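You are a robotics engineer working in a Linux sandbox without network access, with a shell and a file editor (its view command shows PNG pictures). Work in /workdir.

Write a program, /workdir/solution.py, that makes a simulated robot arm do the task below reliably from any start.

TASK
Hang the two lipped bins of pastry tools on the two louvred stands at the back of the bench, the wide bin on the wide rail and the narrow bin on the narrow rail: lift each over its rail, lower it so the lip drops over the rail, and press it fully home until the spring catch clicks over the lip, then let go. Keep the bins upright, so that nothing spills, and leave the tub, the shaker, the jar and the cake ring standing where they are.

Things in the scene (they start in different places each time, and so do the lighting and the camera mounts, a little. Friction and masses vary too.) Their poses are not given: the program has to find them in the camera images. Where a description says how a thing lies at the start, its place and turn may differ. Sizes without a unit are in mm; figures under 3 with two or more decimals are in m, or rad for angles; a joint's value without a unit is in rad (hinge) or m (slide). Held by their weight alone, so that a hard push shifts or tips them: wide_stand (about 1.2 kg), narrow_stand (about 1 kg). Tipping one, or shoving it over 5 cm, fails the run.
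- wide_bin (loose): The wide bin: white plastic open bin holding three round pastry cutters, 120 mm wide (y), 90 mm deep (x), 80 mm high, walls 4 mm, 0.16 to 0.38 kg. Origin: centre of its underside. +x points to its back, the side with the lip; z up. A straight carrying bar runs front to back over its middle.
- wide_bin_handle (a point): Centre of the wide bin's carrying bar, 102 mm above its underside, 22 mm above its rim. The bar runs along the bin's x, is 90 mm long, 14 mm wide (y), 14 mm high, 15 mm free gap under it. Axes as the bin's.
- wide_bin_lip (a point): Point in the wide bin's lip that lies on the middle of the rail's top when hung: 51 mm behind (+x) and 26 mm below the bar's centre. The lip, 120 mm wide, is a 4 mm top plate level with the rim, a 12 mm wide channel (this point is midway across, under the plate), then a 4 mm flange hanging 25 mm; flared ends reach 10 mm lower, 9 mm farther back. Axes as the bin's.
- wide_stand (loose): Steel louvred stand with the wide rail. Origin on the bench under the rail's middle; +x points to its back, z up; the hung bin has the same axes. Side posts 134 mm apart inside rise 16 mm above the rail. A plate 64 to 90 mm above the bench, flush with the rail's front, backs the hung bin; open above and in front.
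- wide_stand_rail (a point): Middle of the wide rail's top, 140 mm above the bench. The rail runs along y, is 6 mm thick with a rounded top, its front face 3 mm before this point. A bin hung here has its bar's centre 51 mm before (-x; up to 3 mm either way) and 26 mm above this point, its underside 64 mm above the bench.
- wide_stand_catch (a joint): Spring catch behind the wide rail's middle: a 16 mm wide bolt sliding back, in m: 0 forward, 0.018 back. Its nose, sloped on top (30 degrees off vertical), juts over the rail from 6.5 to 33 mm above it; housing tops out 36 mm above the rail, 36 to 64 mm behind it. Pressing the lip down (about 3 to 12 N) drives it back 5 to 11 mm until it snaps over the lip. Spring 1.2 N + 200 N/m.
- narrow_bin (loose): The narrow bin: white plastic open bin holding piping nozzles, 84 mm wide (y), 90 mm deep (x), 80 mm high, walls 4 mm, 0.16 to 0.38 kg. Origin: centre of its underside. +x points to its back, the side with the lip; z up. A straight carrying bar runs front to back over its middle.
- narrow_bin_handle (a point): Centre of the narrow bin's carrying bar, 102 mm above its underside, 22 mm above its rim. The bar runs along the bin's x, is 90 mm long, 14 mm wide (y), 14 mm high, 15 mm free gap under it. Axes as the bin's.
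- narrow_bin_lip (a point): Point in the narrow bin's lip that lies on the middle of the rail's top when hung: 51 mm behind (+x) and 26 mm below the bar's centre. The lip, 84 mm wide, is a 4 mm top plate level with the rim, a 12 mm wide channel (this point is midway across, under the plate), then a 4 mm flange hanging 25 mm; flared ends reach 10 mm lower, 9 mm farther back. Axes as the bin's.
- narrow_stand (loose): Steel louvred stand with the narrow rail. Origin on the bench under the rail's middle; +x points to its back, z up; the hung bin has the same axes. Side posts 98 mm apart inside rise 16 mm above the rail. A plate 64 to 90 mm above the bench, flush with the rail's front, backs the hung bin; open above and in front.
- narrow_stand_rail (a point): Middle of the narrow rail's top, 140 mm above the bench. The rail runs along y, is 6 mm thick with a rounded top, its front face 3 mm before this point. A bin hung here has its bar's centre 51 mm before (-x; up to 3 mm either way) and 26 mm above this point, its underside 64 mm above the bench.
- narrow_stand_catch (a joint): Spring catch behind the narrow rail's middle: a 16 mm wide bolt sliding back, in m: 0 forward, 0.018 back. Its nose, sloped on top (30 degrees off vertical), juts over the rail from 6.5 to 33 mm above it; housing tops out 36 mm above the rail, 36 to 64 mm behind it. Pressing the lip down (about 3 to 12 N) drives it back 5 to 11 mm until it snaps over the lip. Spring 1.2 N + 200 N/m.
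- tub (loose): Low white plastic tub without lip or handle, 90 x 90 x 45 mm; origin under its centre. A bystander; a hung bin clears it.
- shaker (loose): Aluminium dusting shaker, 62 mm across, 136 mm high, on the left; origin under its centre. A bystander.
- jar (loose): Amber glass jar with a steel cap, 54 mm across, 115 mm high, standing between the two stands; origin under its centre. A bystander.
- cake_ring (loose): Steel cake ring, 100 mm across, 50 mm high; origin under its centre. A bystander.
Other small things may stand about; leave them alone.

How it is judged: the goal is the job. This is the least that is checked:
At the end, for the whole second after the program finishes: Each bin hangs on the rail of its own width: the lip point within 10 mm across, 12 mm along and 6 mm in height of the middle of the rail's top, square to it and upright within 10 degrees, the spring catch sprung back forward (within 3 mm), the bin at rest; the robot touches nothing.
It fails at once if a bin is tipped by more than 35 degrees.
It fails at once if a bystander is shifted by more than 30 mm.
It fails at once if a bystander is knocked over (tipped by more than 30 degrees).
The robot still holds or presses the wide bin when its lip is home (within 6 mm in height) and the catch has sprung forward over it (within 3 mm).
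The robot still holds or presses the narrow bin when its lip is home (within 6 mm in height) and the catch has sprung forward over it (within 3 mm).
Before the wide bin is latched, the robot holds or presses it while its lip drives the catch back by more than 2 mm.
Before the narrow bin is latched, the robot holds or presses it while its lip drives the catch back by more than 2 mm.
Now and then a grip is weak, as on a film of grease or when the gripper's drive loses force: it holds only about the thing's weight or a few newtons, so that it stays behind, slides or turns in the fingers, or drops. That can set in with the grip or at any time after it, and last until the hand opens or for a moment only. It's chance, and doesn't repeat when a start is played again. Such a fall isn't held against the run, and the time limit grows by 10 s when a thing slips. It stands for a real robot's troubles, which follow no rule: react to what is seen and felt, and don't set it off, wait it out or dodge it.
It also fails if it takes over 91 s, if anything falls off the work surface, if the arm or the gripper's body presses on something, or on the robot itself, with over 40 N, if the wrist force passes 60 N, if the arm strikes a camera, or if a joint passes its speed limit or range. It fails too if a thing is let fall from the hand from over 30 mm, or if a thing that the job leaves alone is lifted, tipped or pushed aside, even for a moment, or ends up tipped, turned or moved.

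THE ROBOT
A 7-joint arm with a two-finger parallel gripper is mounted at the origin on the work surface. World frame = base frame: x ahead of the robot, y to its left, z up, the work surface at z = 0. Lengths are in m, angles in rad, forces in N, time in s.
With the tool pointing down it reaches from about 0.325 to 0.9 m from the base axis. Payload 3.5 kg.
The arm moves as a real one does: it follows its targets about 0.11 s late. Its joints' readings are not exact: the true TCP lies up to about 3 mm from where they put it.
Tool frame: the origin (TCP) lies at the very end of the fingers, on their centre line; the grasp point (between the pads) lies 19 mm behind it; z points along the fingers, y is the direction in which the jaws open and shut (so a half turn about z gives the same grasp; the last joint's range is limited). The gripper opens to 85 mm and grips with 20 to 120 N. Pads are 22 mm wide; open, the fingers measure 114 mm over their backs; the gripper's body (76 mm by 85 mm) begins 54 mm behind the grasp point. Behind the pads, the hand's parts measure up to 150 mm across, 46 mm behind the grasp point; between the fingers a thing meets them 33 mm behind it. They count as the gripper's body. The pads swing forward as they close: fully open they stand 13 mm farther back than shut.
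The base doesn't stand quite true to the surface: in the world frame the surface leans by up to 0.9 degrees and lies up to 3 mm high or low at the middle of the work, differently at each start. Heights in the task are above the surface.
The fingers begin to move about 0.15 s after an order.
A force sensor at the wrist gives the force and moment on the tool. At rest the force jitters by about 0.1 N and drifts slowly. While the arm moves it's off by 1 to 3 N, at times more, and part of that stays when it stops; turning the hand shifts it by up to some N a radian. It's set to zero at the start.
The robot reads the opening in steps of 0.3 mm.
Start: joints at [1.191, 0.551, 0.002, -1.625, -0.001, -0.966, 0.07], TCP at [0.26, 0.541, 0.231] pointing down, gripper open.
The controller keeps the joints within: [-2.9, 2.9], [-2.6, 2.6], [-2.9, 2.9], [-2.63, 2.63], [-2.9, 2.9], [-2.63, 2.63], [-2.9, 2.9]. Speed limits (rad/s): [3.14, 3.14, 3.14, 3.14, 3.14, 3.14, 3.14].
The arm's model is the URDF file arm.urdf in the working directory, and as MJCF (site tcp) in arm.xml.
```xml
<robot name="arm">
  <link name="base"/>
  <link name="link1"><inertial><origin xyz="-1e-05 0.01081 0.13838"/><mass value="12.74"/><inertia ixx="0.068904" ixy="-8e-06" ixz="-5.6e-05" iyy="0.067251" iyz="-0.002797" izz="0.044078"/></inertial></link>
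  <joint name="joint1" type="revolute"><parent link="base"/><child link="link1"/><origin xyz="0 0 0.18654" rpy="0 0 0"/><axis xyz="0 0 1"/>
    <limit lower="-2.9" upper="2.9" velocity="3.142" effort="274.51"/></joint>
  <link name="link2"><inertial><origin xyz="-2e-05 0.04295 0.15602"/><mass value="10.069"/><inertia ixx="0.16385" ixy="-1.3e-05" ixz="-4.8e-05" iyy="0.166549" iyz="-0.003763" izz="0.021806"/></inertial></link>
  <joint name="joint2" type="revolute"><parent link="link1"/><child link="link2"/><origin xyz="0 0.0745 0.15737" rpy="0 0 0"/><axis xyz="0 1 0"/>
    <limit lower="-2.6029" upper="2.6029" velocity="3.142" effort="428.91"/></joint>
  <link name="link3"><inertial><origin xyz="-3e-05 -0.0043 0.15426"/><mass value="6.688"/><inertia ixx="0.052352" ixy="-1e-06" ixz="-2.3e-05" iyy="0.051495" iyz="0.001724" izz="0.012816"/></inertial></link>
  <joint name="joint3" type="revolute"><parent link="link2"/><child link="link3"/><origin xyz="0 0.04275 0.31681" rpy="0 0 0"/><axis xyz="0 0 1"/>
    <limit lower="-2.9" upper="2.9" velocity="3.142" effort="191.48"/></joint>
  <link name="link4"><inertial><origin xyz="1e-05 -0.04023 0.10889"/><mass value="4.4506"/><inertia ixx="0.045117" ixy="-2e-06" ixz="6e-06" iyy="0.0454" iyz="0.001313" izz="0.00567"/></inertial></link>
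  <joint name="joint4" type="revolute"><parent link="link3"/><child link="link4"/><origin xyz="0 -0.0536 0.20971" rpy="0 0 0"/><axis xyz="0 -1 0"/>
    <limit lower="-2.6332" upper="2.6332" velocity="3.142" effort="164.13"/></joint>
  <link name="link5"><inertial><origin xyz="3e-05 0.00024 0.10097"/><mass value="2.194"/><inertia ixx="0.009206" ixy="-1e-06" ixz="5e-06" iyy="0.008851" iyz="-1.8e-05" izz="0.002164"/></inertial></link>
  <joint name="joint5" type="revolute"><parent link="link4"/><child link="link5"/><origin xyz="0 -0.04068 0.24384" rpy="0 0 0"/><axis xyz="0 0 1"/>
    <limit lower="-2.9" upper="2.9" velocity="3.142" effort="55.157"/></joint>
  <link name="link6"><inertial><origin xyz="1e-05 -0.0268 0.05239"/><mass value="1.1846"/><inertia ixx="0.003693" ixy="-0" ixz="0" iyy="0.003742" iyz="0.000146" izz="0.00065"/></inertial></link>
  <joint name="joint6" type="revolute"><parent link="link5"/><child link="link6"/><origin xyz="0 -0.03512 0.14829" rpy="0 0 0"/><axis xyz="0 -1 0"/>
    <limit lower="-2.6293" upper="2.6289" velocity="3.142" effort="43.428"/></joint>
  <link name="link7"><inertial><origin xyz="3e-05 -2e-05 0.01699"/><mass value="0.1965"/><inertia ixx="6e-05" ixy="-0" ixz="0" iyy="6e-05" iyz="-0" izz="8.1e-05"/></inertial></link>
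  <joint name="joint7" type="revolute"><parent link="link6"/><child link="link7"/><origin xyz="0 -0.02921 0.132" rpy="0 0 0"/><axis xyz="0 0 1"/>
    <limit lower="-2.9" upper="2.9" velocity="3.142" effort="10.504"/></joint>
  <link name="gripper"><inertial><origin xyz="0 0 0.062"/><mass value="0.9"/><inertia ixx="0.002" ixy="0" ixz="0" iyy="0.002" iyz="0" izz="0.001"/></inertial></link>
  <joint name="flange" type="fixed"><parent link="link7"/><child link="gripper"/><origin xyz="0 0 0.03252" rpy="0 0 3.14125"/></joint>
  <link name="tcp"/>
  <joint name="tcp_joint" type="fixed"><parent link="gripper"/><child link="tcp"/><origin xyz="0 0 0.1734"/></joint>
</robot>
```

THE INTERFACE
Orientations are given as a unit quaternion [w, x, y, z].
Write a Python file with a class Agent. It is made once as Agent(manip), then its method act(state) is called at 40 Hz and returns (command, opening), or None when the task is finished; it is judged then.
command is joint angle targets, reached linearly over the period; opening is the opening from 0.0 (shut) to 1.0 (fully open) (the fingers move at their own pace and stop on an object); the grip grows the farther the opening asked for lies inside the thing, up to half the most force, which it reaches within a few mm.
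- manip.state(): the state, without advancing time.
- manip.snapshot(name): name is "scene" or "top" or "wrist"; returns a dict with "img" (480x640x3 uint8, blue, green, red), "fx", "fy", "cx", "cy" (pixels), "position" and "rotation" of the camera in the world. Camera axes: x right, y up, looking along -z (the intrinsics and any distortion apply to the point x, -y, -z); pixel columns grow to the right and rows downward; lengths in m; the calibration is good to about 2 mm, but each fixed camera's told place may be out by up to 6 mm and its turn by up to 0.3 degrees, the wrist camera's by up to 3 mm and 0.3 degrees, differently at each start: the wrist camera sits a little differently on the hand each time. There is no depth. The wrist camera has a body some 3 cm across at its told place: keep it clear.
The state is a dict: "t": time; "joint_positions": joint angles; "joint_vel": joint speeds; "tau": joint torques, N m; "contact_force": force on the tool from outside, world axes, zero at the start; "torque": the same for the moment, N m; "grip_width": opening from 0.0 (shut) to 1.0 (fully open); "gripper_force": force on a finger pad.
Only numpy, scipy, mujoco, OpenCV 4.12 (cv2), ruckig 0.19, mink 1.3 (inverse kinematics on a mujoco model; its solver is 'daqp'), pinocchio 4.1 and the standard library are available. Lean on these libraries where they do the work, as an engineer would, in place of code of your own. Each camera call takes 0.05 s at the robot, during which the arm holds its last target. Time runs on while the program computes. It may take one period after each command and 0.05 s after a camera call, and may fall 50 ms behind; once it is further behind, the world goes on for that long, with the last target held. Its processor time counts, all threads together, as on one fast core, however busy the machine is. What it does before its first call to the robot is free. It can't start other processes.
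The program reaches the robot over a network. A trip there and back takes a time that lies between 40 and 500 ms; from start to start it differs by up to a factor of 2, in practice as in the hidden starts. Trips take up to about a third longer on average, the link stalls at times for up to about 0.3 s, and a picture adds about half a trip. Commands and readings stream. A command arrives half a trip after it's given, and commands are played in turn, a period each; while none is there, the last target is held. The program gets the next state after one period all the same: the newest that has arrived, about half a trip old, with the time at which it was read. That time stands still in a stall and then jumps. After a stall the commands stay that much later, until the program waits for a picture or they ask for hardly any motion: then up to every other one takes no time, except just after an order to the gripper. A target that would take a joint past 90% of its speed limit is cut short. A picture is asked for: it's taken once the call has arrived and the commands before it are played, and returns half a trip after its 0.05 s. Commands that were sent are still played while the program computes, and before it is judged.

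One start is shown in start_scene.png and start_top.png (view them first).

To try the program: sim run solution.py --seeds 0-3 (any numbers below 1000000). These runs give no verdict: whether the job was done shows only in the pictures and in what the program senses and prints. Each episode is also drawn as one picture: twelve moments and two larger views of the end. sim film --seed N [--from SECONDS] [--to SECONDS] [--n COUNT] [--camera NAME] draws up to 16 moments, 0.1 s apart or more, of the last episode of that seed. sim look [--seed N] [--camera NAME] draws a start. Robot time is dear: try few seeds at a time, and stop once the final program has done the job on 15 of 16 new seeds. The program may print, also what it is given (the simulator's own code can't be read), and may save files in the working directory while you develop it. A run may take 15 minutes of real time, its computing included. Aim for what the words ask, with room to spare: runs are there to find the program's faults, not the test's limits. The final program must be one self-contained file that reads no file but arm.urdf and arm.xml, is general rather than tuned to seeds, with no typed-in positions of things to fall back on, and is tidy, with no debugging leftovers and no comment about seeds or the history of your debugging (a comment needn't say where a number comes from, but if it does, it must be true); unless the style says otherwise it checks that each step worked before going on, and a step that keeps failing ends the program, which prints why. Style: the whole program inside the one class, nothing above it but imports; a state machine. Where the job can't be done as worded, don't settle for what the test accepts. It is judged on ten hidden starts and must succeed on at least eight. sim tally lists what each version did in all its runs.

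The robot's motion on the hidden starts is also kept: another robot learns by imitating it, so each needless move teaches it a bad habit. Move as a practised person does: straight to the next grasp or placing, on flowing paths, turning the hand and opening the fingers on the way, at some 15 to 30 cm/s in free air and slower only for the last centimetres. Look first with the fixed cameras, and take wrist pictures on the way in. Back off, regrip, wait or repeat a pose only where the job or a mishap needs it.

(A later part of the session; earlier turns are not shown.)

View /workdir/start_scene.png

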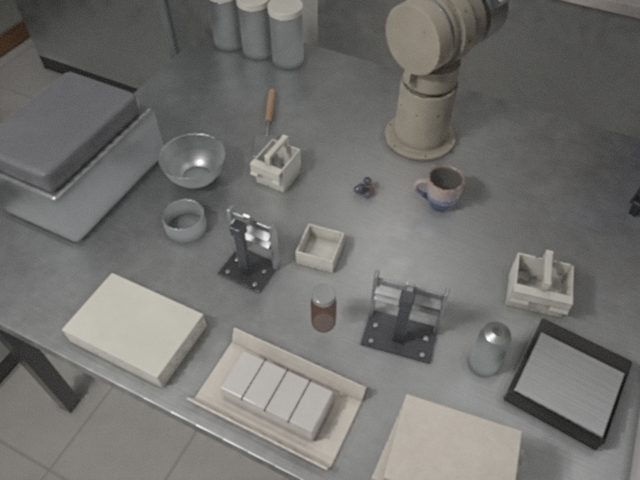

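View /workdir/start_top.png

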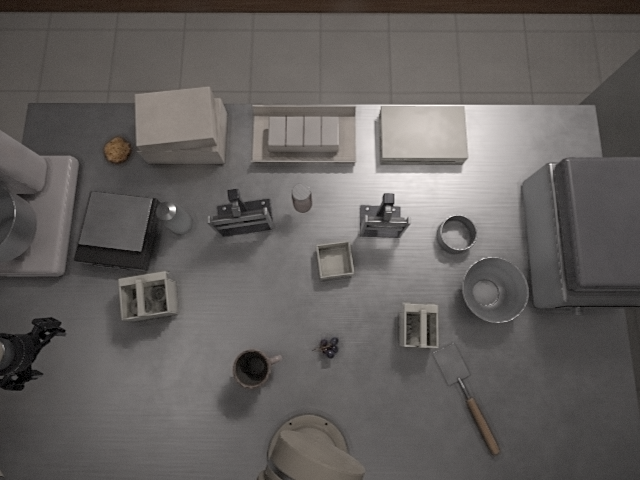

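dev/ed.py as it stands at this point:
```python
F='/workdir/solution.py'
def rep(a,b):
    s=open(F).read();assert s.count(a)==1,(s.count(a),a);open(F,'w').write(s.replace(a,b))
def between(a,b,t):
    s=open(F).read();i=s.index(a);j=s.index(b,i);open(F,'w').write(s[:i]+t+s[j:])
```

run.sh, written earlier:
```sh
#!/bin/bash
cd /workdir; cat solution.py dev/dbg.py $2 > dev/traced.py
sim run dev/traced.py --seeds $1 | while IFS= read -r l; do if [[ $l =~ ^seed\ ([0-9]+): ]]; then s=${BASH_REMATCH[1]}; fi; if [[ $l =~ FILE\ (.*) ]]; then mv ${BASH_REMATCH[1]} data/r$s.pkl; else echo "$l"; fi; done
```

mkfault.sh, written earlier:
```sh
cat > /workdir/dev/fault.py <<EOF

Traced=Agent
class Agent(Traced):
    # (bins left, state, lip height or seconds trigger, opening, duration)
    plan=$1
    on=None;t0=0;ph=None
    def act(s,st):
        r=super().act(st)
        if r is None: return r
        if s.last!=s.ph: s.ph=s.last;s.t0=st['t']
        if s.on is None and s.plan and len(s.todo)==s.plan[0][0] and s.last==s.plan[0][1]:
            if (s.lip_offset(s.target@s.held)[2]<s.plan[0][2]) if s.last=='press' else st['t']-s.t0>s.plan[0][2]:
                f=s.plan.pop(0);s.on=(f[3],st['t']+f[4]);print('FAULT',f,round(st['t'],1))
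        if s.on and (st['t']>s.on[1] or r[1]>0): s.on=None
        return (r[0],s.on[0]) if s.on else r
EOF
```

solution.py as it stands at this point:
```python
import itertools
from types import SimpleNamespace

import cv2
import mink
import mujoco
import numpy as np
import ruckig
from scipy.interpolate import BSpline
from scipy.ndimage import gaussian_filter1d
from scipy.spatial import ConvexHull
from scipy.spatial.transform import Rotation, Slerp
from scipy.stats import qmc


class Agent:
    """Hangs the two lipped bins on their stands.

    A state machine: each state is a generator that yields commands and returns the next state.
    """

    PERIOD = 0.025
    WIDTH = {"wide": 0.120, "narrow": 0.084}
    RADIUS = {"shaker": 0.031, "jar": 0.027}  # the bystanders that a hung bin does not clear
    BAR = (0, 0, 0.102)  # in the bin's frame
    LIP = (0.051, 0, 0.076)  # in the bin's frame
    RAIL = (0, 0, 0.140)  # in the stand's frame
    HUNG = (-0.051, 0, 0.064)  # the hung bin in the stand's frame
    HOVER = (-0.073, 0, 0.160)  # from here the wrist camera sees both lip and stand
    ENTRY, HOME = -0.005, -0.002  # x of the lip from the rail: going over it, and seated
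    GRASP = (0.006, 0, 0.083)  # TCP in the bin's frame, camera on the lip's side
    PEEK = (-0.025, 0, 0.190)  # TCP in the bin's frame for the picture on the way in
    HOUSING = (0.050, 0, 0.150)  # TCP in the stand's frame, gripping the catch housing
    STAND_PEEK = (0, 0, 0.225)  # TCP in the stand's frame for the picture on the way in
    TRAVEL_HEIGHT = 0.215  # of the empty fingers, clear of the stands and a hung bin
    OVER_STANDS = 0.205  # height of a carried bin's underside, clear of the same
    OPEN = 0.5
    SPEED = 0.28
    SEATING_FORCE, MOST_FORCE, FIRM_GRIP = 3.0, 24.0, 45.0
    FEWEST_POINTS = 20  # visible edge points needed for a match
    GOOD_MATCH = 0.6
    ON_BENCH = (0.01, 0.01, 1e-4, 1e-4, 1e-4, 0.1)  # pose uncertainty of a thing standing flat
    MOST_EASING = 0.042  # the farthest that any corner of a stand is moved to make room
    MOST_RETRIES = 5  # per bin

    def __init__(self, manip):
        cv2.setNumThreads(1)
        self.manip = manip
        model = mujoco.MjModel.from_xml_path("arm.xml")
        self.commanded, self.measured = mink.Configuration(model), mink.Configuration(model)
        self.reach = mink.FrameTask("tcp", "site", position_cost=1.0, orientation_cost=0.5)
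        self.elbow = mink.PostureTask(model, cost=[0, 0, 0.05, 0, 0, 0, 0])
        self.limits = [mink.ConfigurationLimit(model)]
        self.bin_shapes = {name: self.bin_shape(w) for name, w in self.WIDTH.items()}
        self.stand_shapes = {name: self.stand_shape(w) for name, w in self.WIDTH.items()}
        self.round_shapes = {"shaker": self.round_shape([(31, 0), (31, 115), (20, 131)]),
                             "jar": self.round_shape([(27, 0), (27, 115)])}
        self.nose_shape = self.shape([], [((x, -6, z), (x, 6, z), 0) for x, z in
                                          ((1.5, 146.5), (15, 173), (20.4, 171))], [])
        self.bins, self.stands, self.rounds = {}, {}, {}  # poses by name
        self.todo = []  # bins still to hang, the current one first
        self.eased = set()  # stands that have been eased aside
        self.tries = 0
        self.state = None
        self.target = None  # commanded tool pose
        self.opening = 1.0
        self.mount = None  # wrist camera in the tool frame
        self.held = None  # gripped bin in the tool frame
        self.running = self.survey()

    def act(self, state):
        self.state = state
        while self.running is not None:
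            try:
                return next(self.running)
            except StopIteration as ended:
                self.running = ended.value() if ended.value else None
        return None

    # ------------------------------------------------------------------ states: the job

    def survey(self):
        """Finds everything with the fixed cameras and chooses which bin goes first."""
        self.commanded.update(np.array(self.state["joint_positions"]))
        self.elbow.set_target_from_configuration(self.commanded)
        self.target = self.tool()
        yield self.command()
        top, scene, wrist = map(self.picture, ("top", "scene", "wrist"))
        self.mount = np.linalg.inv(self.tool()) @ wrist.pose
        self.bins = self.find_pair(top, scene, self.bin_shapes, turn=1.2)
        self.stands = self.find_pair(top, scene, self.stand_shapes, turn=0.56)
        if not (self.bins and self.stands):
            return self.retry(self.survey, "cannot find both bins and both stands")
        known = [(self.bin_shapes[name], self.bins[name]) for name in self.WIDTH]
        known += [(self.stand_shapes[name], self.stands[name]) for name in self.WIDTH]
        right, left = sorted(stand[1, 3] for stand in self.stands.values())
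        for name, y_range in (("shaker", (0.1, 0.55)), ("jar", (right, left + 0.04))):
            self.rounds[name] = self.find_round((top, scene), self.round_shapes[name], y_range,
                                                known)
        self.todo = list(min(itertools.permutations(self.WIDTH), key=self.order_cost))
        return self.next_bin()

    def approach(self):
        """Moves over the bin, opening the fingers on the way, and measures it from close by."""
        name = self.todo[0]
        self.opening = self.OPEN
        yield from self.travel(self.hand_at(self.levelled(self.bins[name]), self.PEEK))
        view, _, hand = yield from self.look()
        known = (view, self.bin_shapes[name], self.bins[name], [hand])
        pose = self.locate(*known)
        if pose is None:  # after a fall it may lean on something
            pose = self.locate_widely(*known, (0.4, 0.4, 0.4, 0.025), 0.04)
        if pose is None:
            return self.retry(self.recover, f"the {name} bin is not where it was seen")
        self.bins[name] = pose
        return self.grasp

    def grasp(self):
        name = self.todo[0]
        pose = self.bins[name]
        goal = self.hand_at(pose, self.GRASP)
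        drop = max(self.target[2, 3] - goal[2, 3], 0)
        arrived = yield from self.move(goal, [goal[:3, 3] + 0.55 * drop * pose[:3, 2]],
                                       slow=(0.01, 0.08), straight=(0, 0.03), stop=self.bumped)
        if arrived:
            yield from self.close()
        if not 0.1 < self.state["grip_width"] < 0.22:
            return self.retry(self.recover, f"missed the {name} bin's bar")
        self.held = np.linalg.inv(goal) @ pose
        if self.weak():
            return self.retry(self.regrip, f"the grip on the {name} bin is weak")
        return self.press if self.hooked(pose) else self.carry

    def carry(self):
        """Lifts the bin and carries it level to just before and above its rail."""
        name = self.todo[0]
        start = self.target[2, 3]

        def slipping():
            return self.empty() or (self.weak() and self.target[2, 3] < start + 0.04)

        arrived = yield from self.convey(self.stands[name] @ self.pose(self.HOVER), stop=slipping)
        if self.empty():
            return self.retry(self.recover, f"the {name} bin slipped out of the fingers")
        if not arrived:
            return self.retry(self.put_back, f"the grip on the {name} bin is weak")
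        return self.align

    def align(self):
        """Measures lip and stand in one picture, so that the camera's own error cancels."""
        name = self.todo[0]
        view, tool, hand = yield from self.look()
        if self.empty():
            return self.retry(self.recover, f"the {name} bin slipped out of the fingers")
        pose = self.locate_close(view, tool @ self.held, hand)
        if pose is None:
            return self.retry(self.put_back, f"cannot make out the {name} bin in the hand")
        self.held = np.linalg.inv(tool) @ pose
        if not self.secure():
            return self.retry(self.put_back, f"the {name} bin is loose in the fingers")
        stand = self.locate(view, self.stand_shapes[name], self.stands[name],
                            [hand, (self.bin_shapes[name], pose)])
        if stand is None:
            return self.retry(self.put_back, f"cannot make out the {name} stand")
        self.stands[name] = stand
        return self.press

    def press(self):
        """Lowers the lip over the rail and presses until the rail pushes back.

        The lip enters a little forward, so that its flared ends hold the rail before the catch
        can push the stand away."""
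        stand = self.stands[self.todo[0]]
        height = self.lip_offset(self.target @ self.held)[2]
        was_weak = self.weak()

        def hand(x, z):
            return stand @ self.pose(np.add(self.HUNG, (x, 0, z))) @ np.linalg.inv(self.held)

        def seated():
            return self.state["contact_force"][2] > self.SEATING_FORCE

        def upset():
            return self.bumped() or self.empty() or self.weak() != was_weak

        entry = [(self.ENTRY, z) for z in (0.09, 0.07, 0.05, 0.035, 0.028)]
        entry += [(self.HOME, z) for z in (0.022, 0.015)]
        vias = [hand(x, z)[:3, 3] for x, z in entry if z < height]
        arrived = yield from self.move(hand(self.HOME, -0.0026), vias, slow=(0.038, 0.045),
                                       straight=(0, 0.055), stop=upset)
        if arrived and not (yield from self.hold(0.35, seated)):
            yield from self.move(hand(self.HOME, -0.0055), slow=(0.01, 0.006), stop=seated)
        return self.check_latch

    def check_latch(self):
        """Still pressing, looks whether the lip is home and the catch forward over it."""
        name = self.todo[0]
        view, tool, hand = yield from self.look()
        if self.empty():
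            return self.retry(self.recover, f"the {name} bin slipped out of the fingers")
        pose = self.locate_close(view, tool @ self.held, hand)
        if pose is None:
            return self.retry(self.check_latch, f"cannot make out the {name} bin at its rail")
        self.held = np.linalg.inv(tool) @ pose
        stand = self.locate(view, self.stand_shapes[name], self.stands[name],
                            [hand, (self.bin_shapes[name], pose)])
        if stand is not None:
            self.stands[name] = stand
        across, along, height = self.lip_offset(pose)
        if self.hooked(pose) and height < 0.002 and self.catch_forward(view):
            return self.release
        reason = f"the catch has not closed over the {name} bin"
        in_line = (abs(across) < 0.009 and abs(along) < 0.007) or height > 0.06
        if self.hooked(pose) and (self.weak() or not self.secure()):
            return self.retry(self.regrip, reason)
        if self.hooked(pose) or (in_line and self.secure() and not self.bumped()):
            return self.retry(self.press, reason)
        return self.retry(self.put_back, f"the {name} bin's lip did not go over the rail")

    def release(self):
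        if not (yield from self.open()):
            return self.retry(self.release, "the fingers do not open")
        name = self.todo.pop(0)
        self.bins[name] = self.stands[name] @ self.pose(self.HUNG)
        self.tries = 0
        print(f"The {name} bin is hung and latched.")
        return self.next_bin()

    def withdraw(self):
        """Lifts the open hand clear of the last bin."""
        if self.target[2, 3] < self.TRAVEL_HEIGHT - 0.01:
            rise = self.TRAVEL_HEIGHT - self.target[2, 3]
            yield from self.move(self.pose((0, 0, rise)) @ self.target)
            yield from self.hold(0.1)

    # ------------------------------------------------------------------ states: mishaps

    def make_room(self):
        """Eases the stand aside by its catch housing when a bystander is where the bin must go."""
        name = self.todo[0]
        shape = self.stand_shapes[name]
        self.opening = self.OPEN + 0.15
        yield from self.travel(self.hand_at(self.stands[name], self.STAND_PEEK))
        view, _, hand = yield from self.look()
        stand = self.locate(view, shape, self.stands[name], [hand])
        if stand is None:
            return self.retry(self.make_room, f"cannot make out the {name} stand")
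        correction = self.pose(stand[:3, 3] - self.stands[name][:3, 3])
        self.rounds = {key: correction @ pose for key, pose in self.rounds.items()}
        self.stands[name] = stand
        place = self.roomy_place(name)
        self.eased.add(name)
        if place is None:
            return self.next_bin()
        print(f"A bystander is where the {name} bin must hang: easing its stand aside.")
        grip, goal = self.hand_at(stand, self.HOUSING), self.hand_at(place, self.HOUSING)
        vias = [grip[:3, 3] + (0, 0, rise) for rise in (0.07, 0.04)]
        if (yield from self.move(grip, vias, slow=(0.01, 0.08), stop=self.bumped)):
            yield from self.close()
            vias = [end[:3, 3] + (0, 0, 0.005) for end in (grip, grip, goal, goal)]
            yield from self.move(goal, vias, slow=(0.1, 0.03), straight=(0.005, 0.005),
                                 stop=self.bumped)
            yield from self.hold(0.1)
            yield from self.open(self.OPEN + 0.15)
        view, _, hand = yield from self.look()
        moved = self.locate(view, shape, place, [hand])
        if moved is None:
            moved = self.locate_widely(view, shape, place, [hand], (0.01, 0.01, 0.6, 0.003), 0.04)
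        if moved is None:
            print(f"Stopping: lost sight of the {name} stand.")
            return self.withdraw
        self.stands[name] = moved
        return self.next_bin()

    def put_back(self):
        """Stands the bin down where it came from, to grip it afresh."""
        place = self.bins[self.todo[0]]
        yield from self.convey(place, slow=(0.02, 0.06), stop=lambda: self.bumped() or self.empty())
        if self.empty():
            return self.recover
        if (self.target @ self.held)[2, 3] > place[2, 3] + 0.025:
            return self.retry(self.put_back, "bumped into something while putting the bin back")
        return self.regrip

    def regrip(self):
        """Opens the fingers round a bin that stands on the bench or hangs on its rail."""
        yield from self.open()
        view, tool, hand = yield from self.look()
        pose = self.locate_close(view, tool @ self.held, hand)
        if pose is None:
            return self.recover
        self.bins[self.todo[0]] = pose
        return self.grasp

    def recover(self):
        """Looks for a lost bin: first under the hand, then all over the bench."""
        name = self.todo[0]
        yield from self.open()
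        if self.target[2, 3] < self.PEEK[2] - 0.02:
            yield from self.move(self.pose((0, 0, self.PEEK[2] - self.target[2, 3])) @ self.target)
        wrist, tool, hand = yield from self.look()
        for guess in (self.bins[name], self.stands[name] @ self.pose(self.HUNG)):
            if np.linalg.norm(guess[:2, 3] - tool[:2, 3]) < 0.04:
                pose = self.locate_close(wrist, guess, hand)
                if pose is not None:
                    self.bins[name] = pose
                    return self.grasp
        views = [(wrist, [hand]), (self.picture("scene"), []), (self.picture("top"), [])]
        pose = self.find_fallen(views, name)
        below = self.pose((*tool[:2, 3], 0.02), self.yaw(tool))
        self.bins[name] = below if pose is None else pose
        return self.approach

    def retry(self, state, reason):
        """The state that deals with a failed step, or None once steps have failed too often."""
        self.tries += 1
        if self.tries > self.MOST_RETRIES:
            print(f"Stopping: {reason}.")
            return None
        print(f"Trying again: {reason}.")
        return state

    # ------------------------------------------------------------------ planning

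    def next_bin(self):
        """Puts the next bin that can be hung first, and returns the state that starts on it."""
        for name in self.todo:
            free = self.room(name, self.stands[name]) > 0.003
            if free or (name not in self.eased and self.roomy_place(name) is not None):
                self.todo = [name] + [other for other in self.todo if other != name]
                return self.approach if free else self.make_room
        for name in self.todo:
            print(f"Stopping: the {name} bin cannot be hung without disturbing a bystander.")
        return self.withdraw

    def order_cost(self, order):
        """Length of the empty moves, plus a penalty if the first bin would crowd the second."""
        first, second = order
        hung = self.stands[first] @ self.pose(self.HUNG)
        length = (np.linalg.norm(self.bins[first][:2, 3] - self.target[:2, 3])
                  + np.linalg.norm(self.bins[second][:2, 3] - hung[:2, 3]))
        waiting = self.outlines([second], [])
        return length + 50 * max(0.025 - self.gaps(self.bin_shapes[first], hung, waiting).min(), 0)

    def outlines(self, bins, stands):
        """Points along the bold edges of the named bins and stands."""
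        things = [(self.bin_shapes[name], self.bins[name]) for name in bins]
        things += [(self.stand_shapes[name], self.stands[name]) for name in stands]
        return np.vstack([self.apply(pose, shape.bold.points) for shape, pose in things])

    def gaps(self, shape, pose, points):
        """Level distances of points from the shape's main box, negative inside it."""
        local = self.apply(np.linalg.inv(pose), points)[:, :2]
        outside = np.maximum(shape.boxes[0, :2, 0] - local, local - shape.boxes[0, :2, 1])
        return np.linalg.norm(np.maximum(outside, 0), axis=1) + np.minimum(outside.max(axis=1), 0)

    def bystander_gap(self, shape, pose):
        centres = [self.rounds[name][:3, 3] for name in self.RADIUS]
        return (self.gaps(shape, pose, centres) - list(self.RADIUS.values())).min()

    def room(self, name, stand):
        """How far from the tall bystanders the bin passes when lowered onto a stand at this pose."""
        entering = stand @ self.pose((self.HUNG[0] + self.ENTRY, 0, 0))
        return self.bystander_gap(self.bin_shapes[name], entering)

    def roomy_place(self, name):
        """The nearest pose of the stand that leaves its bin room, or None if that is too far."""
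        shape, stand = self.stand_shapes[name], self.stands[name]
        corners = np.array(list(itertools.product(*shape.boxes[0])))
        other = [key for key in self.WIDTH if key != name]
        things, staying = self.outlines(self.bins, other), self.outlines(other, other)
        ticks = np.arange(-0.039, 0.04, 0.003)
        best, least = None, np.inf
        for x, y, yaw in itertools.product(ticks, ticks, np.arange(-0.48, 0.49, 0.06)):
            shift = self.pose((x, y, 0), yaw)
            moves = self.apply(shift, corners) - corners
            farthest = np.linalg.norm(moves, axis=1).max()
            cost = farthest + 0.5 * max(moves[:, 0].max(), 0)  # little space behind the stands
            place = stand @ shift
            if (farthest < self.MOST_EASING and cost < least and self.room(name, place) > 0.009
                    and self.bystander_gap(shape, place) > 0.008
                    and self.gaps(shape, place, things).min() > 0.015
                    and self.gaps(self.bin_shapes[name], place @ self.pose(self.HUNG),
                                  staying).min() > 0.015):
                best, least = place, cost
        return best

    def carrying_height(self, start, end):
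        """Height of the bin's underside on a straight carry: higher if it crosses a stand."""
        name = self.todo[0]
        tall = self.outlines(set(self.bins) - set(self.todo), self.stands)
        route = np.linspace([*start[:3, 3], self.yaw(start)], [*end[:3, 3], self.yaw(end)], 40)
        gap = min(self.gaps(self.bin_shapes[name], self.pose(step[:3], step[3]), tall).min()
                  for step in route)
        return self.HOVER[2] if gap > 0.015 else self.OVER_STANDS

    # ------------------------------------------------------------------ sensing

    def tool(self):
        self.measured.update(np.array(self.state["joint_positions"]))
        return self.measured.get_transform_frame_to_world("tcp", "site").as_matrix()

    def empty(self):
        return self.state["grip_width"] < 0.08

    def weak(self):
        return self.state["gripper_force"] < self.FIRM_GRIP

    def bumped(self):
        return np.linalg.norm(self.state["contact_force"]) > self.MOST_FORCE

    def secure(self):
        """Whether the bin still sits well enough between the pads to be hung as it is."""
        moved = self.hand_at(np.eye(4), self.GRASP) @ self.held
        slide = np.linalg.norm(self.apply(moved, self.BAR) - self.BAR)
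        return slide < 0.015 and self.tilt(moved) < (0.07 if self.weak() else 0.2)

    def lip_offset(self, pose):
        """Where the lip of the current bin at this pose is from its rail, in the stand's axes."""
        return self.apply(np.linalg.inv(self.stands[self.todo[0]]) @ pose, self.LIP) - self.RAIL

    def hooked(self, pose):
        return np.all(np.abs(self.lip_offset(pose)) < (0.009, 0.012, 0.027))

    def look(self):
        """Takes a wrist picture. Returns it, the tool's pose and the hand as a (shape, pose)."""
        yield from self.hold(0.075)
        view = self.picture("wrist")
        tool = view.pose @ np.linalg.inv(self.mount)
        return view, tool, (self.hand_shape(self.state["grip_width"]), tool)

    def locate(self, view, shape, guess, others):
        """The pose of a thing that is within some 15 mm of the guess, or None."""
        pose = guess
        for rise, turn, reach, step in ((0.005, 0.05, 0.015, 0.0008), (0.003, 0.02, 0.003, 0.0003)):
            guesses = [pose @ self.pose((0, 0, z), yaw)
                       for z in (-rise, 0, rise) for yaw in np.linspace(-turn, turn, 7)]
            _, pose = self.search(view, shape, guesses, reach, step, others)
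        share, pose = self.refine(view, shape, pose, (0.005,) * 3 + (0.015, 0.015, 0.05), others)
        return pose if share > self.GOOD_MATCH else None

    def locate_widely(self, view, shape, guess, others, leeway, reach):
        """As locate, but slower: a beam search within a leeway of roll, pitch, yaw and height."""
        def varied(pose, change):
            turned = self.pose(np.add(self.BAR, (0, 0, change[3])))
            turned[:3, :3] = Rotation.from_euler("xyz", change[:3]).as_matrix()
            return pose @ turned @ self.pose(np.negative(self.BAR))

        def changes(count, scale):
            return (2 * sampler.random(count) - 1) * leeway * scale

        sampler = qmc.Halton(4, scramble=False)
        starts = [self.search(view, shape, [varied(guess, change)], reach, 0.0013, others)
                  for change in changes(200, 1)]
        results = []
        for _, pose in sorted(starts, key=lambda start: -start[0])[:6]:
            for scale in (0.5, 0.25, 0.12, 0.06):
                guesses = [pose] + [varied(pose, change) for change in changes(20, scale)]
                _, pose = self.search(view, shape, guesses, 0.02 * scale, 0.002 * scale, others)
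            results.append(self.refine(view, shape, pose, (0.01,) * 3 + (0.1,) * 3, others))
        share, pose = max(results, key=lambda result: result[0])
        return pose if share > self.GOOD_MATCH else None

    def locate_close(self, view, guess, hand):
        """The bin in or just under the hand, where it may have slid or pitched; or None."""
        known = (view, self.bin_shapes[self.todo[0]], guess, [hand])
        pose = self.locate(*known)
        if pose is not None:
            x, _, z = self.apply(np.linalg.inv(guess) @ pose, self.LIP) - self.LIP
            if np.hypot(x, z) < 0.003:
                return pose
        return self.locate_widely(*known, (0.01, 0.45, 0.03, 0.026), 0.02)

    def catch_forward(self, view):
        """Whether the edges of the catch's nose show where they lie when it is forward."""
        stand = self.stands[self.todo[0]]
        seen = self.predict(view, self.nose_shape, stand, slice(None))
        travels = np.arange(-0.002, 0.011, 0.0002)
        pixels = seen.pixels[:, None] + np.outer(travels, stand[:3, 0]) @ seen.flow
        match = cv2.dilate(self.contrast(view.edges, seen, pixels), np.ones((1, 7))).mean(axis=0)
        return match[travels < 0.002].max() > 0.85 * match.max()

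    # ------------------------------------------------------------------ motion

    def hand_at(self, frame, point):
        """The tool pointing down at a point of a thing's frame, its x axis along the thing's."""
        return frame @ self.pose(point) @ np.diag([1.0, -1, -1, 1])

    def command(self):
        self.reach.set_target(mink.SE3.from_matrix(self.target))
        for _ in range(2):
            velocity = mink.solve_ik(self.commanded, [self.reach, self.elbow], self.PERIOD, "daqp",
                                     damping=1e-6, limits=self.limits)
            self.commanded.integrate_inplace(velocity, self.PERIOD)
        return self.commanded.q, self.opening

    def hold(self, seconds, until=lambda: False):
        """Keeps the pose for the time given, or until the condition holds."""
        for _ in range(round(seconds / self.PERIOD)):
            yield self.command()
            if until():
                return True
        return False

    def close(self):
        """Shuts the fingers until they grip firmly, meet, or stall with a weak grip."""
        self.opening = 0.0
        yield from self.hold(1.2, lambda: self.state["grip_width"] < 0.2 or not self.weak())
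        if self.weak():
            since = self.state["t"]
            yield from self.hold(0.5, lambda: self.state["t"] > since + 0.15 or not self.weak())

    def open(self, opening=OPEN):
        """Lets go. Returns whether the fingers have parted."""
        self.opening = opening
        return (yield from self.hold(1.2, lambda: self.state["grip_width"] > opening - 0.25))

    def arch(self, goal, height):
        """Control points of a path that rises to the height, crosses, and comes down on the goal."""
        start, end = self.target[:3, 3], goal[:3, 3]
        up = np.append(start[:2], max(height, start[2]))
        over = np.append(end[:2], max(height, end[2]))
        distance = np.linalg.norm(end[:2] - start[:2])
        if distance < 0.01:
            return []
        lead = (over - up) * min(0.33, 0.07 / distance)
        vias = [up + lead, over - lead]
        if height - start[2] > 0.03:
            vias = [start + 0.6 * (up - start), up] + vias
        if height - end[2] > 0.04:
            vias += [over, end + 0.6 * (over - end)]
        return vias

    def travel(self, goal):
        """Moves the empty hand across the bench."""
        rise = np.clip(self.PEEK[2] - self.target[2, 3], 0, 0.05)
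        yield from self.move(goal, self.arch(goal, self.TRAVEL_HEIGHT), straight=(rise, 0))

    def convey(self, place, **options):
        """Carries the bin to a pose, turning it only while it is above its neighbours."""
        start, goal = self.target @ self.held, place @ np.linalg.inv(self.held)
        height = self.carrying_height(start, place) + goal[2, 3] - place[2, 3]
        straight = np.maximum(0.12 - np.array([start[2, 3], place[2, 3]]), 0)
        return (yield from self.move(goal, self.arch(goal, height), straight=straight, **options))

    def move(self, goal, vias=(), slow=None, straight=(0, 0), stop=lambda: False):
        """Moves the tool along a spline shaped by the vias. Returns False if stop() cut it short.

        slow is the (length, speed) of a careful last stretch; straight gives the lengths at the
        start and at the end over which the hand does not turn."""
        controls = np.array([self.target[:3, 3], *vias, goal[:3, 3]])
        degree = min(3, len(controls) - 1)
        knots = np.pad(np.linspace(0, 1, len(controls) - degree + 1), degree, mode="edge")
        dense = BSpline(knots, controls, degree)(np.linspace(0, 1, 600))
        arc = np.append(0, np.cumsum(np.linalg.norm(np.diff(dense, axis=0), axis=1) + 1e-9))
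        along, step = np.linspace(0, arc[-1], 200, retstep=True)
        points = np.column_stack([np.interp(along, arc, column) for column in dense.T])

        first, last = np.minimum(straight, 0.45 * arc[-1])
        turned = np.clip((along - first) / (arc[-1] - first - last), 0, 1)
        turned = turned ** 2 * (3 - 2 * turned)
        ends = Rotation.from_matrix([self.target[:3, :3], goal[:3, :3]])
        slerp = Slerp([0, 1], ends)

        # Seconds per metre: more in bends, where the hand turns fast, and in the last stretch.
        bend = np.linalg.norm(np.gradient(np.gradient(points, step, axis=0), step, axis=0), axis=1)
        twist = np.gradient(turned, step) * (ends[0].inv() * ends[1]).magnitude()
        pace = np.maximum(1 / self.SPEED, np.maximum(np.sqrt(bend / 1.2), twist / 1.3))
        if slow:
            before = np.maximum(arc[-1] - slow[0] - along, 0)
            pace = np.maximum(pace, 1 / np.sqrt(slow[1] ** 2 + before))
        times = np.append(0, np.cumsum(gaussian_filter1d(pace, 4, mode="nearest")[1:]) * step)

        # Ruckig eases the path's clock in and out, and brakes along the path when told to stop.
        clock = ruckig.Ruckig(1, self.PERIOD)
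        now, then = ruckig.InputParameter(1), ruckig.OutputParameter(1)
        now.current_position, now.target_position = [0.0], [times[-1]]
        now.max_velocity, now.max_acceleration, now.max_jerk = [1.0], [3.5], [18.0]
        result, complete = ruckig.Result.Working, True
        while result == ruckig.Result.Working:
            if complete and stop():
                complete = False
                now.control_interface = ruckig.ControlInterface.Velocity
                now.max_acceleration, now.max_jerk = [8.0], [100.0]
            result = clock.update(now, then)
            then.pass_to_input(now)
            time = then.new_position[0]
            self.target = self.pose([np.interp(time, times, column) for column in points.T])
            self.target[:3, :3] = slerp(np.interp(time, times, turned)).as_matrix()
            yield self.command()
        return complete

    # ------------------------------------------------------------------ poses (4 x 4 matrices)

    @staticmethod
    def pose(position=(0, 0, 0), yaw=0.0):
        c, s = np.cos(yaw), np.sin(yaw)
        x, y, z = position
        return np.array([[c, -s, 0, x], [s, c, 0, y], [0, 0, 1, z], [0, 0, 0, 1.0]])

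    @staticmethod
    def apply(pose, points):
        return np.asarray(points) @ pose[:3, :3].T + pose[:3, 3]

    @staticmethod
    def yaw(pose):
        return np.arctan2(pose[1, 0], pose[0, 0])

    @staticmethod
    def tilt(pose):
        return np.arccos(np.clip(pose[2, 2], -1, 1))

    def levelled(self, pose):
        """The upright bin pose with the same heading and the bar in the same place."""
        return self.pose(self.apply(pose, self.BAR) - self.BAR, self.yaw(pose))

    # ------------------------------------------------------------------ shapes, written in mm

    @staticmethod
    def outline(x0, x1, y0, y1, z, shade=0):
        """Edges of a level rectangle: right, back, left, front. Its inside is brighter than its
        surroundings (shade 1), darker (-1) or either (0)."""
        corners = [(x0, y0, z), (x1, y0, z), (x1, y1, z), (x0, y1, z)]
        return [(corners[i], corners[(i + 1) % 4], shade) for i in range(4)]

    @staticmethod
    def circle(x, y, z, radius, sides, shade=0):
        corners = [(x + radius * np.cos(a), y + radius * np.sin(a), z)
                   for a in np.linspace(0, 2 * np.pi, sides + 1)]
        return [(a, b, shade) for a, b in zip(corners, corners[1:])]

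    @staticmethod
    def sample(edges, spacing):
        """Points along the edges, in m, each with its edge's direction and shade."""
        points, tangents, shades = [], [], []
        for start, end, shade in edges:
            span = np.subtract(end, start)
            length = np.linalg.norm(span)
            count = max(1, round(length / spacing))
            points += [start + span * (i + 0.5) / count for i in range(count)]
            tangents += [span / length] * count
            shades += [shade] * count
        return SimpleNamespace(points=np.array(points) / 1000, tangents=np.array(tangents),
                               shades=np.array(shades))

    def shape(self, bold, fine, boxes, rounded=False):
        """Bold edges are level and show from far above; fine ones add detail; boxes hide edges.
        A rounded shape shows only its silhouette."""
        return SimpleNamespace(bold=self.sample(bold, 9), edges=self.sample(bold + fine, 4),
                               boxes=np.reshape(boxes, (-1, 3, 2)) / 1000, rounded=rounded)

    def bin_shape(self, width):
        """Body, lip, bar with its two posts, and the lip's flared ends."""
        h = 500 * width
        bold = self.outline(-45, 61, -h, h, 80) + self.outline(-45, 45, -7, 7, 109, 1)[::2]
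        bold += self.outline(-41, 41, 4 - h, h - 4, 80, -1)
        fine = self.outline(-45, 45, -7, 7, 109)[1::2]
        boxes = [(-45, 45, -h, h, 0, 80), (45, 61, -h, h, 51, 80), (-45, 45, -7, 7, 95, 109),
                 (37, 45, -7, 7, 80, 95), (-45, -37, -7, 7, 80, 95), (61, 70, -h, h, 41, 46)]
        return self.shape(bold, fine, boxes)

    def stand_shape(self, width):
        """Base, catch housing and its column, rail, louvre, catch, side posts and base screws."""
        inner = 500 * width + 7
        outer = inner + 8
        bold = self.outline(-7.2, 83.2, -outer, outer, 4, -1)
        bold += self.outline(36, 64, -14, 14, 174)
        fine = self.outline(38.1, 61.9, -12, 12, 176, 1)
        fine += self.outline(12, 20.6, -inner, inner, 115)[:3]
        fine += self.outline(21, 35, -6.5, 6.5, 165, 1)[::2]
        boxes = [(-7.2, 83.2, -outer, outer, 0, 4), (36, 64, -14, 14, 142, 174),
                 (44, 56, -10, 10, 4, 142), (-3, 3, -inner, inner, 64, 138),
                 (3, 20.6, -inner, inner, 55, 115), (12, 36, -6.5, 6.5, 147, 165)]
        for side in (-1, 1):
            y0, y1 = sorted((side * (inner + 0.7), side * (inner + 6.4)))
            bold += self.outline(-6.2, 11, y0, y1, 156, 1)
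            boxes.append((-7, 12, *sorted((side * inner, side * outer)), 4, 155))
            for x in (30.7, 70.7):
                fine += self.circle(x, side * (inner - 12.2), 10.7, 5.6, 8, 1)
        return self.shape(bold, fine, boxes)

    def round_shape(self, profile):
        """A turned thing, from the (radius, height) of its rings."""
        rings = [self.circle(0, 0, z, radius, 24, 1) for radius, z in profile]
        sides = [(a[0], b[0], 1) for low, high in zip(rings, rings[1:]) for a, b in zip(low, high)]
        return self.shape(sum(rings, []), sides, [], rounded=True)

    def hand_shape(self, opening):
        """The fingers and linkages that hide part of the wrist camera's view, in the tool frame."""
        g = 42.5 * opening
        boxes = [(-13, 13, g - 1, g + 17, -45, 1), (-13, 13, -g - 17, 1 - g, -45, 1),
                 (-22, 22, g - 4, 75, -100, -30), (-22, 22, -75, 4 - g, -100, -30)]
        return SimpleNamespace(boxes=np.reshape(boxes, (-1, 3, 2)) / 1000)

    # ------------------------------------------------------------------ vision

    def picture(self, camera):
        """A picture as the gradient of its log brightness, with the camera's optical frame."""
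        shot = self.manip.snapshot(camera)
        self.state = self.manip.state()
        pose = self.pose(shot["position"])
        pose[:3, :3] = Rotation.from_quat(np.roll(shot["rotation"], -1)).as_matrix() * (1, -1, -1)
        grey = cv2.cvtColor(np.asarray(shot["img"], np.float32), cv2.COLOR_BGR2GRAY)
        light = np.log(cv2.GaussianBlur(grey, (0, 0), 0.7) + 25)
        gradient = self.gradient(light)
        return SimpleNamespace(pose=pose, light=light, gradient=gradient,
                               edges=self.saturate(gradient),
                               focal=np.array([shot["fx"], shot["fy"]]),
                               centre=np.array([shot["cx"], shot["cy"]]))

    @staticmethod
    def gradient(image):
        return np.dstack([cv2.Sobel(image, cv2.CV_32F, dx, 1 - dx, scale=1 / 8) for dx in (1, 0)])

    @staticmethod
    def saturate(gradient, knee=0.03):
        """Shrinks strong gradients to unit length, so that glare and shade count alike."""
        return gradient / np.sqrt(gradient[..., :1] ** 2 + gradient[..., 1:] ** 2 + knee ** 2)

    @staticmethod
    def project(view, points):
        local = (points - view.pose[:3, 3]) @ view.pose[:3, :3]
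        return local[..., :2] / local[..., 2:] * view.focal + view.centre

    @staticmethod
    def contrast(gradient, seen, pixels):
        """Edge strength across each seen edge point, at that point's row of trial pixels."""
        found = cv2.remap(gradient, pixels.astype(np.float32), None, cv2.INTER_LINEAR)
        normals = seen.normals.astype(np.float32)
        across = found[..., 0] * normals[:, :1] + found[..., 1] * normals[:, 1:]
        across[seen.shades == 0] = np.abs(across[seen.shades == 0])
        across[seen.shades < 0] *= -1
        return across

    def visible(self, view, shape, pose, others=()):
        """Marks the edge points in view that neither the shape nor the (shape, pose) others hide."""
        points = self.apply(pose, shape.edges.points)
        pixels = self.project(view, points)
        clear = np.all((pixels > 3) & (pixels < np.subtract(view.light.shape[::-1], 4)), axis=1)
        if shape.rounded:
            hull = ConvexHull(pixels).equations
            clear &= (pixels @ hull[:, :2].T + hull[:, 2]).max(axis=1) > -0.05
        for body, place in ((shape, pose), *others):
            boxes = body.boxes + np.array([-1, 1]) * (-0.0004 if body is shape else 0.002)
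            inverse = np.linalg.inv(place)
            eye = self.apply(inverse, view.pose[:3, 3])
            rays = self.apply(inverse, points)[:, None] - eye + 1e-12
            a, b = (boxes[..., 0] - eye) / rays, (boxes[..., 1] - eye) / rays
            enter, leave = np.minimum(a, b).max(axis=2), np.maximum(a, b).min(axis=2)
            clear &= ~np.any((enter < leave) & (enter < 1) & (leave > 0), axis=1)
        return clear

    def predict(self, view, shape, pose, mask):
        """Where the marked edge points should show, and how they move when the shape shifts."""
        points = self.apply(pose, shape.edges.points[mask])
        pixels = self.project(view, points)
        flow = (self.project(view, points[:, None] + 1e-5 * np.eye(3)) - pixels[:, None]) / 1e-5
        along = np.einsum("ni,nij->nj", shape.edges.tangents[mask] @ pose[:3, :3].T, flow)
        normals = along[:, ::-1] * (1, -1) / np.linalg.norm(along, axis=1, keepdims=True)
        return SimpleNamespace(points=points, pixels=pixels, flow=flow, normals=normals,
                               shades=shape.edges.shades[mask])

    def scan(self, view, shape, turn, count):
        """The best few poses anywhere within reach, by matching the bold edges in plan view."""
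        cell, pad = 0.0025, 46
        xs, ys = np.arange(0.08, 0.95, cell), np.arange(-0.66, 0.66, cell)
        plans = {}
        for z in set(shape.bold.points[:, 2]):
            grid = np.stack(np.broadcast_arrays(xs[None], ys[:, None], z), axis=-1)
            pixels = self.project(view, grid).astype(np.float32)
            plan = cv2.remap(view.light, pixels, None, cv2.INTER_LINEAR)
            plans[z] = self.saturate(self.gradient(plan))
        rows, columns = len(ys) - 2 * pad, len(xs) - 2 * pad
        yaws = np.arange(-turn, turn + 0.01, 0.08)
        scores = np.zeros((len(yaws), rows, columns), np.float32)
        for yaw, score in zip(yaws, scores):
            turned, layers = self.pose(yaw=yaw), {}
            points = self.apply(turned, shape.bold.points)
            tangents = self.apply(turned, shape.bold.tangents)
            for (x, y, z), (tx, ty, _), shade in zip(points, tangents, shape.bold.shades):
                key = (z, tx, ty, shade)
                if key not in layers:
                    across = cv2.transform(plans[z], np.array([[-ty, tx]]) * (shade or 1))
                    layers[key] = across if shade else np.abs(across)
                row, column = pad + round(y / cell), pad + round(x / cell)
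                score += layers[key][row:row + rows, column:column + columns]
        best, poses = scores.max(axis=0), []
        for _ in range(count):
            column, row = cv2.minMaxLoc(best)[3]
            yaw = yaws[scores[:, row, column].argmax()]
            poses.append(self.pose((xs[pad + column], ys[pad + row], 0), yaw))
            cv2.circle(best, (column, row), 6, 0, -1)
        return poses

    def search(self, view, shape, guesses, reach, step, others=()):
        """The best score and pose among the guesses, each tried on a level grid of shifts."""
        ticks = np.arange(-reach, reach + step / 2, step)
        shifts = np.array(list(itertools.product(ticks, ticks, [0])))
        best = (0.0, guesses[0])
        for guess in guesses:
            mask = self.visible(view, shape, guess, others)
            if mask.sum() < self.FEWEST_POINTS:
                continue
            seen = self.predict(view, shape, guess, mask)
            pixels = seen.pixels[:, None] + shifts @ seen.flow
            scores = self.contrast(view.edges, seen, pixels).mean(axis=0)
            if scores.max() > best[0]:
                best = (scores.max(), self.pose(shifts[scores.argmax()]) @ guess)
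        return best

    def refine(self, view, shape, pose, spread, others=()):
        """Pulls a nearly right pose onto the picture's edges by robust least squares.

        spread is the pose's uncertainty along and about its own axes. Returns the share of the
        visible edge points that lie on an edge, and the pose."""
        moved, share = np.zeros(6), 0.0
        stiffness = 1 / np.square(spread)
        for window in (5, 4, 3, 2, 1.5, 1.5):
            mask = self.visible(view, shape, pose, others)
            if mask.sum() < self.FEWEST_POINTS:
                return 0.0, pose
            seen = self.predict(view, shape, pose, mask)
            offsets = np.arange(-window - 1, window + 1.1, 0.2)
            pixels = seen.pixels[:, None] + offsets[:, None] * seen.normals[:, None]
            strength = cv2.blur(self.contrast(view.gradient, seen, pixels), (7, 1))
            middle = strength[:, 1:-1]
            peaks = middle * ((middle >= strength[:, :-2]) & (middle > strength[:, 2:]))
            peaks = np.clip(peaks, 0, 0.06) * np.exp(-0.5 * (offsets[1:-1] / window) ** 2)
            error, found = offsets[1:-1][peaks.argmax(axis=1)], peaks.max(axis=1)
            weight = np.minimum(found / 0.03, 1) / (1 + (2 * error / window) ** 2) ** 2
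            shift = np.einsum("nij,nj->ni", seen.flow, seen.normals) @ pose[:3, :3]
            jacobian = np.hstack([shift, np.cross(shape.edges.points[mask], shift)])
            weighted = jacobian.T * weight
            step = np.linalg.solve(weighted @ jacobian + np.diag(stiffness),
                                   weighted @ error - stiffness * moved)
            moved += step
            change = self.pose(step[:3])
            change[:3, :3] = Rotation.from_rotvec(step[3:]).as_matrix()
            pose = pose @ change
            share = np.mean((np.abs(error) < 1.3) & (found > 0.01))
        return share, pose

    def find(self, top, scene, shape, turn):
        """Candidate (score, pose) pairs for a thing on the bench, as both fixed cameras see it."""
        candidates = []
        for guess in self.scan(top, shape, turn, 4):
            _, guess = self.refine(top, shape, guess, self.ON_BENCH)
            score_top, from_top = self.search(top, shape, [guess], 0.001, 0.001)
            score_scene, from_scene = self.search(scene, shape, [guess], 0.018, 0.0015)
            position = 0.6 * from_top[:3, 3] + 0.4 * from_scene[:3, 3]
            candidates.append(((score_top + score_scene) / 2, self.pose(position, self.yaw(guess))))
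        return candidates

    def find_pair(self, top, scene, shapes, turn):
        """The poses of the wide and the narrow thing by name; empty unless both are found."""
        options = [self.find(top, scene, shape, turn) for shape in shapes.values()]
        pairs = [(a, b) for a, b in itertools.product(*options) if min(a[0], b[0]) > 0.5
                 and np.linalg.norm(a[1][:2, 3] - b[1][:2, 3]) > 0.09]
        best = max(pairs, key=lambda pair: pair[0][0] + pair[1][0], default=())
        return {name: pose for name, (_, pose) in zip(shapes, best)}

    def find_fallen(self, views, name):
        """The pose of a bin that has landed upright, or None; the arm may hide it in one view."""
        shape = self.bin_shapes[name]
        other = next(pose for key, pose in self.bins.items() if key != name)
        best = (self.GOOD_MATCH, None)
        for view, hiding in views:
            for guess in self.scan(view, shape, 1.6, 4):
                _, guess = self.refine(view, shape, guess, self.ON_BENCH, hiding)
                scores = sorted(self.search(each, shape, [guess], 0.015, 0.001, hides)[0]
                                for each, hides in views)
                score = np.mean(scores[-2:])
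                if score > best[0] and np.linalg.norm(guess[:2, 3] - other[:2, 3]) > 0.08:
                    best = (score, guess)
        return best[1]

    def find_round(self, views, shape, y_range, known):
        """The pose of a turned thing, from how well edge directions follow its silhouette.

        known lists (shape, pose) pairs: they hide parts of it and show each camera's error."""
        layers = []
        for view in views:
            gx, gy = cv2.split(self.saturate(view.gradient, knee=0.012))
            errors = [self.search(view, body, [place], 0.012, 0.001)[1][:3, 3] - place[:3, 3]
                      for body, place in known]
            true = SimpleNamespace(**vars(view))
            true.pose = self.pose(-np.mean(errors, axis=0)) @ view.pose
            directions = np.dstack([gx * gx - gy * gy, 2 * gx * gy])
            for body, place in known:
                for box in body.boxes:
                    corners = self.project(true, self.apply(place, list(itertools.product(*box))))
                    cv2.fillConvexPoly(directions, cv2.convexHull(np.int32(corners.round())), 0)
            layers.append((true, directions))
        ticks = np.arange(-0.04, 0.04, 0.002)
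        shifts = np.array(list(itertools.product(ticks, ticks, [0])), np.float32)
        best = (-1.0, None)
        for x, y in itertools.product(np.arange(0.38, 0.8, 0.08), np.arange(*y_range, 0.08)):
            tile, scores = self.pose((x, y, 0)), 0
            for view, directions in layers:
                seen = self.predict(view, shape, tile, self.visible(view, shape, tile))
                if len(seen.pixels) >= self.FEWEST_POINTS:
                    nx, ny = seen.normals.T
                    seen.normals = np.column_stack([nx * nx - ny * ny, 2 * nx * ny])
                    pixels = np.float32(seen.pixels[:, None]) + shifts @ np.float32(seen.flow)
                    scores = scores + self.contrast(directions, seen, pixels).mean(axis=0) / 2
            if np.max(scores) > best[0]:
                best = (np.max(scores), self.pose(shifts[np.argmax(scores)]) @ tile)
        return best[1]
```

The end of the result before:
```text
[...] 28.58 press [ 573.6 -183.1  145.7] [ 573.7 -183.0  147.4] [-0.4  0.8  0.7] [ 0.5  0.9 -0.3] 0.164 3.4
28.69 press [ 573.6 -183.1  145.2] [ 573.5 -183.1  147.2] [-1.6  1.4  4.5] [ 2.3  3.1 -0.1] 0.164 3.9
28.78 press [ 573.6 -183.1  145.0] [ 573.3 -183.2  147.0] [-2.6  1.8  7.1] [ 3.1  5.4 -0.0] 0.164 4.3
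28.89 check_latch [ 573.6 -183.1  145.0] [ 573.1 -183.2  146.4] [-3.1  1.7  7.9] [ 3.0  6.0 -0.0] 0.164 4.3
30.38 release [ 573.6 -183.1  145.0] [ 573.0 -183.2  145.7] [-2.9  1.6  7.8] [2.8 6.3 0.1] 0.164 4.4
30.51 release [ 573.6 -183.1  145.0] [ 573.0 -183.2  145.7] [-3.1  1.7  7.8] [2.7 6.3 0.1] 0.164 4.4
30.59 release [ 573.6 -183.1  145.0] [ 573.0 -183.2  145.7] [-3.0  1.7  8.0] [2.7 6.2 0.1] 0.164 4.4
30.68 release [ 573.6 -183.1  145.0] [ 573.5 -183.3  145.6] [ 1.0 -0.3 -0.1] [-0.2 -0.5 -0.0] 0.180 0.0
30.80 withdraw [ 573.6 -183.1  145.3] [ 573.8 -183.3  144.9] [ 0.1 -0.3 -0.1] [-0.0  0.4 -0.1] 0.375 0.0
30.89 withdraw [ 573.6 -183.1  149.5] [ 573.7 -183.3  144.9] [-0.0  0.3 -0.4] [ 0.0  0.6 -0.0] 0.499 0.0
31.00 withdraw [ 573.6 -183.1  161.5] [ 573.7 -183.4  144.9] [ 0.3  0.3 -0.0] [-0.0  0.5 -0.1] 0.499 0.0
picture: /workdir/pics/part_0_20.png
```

```bash
cd /workdir/dev; export OMP_NUM_THREADS=1
python - <<'E'
from ed import *
rep('''        known = (view, self.bin_shapes[name], self.bins[name], [hand])
        pose = self.locate(*known)
        if pose is None:  # after a fall it may lean on something
            pose = self.locate_widely(*known, (0.4, 0.4, 0.4, 0.025), 0.04)
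''','''        pose = self.locate(view, self.bin_shapes[name], self.bins[name], [hand])
''')
rep("self.hand_at(self.levelled(self.bins[name]), self.PEEK)","self.hand_at(self.bins[name], self.PEEK)")
between("    def levelled","    # ------------------------------------------------------------------ shapes","")
between("        below = self.pose((*tool","    def retry",'''        if pose is None:
            return self.inspect_fall
        self.bins[name] = pose
        return self.approach

    def inspect_fall(self):
        """Looks from above where the bin was lost, in case it has landed aslant on something."""
        name = self.todo[0]
        guess = self.bins[name]
        if self.halted is not None:
            guess = self.pose((*self.halted[:2, 3], 0.02), self.yaw(self.halted))
        yield from self.travel(self.hand_at(guess, self.PEEK))
        view, _, hand = yield from self.look()
        pose = self.locate_widely(view, self.bin_shapes[name], guess, [hand],
                                  (0.4, 0.4, 0.4, 0.025), 0.04)
        if pose is None:
            print(f"Stopping: the {name} bin is not to be seen upright anywhere.")
            return None
        self.bins[name] = pose
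        return self.grasp

''')
rep("        self.running = self.survey()","        self.halted = None  # tool pose at which a mishap last cut a move short\n        self.running = self.survey()")
rep("                complete = False\n","                complete, self.halted = False, self.tool()\n")
rep("        self.tries = 0\n        print","        self.tries, self.halted = 0, None\n        print")
rep("    OPEN = 0.5\n","    OPEN, OPEN_WIDE = 0.42, 0.65  # finger openings for a bin's bar and for a catch housing\n")
rep("self.opening = self.OPEN + 0.15","self.opening = self.OPEN_WIDE")
rep("self.open(self.OPEN + 0.15)","self.open(self.OPEN_WIDE)")
rep('''        return (yield from self.hold(1.2, lambda: self.state["grip_width"] > opening - 0.25))''','''        return (yield from self.hold(1.2, lambda: self.state["grip_width"] > opening - 0.2))''')
between("    def room(self","    def roomy_place",'''    def room(self, name, stand):
        """The gap to the shaker, the jar and the other bin when hanging on a stand at this pose."""
        shape, entering = self.bin_shapes[name], stand @ self.pose((self.HUNG[0] + self.ENTRY, 0, 0))
        other_bin = self.outlines(set(self.bins) - {name}, [])
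        return min(self.bystander_gap(shape, entering), self.gaps(shape, entering, other_bin).min())

''')
between("        other = [key for key","        ticks = np.arange(-0.039","        things = self.outlines(self.bins, set(self.stands) - {name})\n")
between("> 0.015\n                    and self.gaps(self.bin_shapes","                best, least = place","> 0.015):\n")
rep("A bystander is where the","Something stands where the")
rep("when a bystander is where the bin must go","if something stands where the bin must go")
E
f(){ bash mkfault.sh "$2"; ./run.sh $1 dev/fault.py | grep -v -e printed -e "1 run"; }
f 21 "[(2,'carry',0.0,.2,.6),(1,'press',.028,.25,.3)]"
f 22 "[(2,'press',.02,.2,9),(1,'carry',.9,.166,9)]"
f 19 "[(2,'press',.085,.25,.3),(1,'carry',.5,.1645,9)]"
```

```text
seed 21: stopped at 9.42 s: the force at the wrist passed 60 N (9.42 s, 1.49 s of it while the program computed)
  peaks (forces smoothed over 0.04 s; joint_speed as a share of its limit): {'wrist_N': 61.42, 'joint_speed': 0.34}
    FAULT (2, 'carry', 0.0, 0.2, 0.6) 8.0
    Trying again: the grip on the wide bin is weak.
seed 21 drawn, picture: /workdir/pics/film_51_21.png
seed 22: ran (41.52 s, 8.8 s of it while the program computed)
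  peaks (forces smoothed over 0.04 s; joint_speed as a share of its limit): {'wrist_N': 9.49, 'joint_speed': 0.41}
    FAULT (2, 'press', 0.02, 0.2, 9) 8.9
    Trying again: the catch has not closed over the narrow bin.
    catch True lip [-2.7  0.8 -0.5] F [-2.4 -0.3  9. ]
    The narrow bin is hung and latched.
    FAULT (1, 'carry', 0.9, 0.166, 9) 20.1
    Trying again: cannot make out the wide bin in the hand.
    catch True lip [-2.3 -0.  -1. ] F [-2.4  1.3  9.3]
    The wide bin is hung and latched.
    survey@0.0 approach@0.0 grasp@3.9 carry@6.0 align@7.2 press@7.2 check_latch@9.4 regrip@9.5 grasp@11.1 press@12.5 check_latch@13.4 release@13.5 approach@14.2 grasp@17.2 carry@19.2 align@21.1 put_back@21.1 regrip@24.8 recover@25.3 approach@28.0 grasp@32.4 carry@34.3 align@35.8 press@35.9 check_latch@38.1 release@38.2 withdraw@38.9 None@39.8
seed 22 drawn, picture: /workdir/pics/film_52_22.png
seed 19: ran (19.82 s, 7.66 s of it while the program computed)
  peaks (forces smoothed over 0.04 s; joint_speed as a share of its limit): {'wrist_N': 6.27, 'joint_speed': 0.33}
    FAULT (2, 'press', 0.085, 0.25, 0.3) 8.2
    Trying again: the narrow bin slipped out of the fingers.
    Stopping: the narrow bin is not to be seen upright anywhere.
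    survey@0.0 approach@0.0 grasp@3.6 carry@5.8 align@7.4 press@7.5 check_latch@8.8 recover@8.9 inspect_fall@9.7 None@14.1
seed 19 drawn, picture: /workdir/pics/film_53_19.png
```

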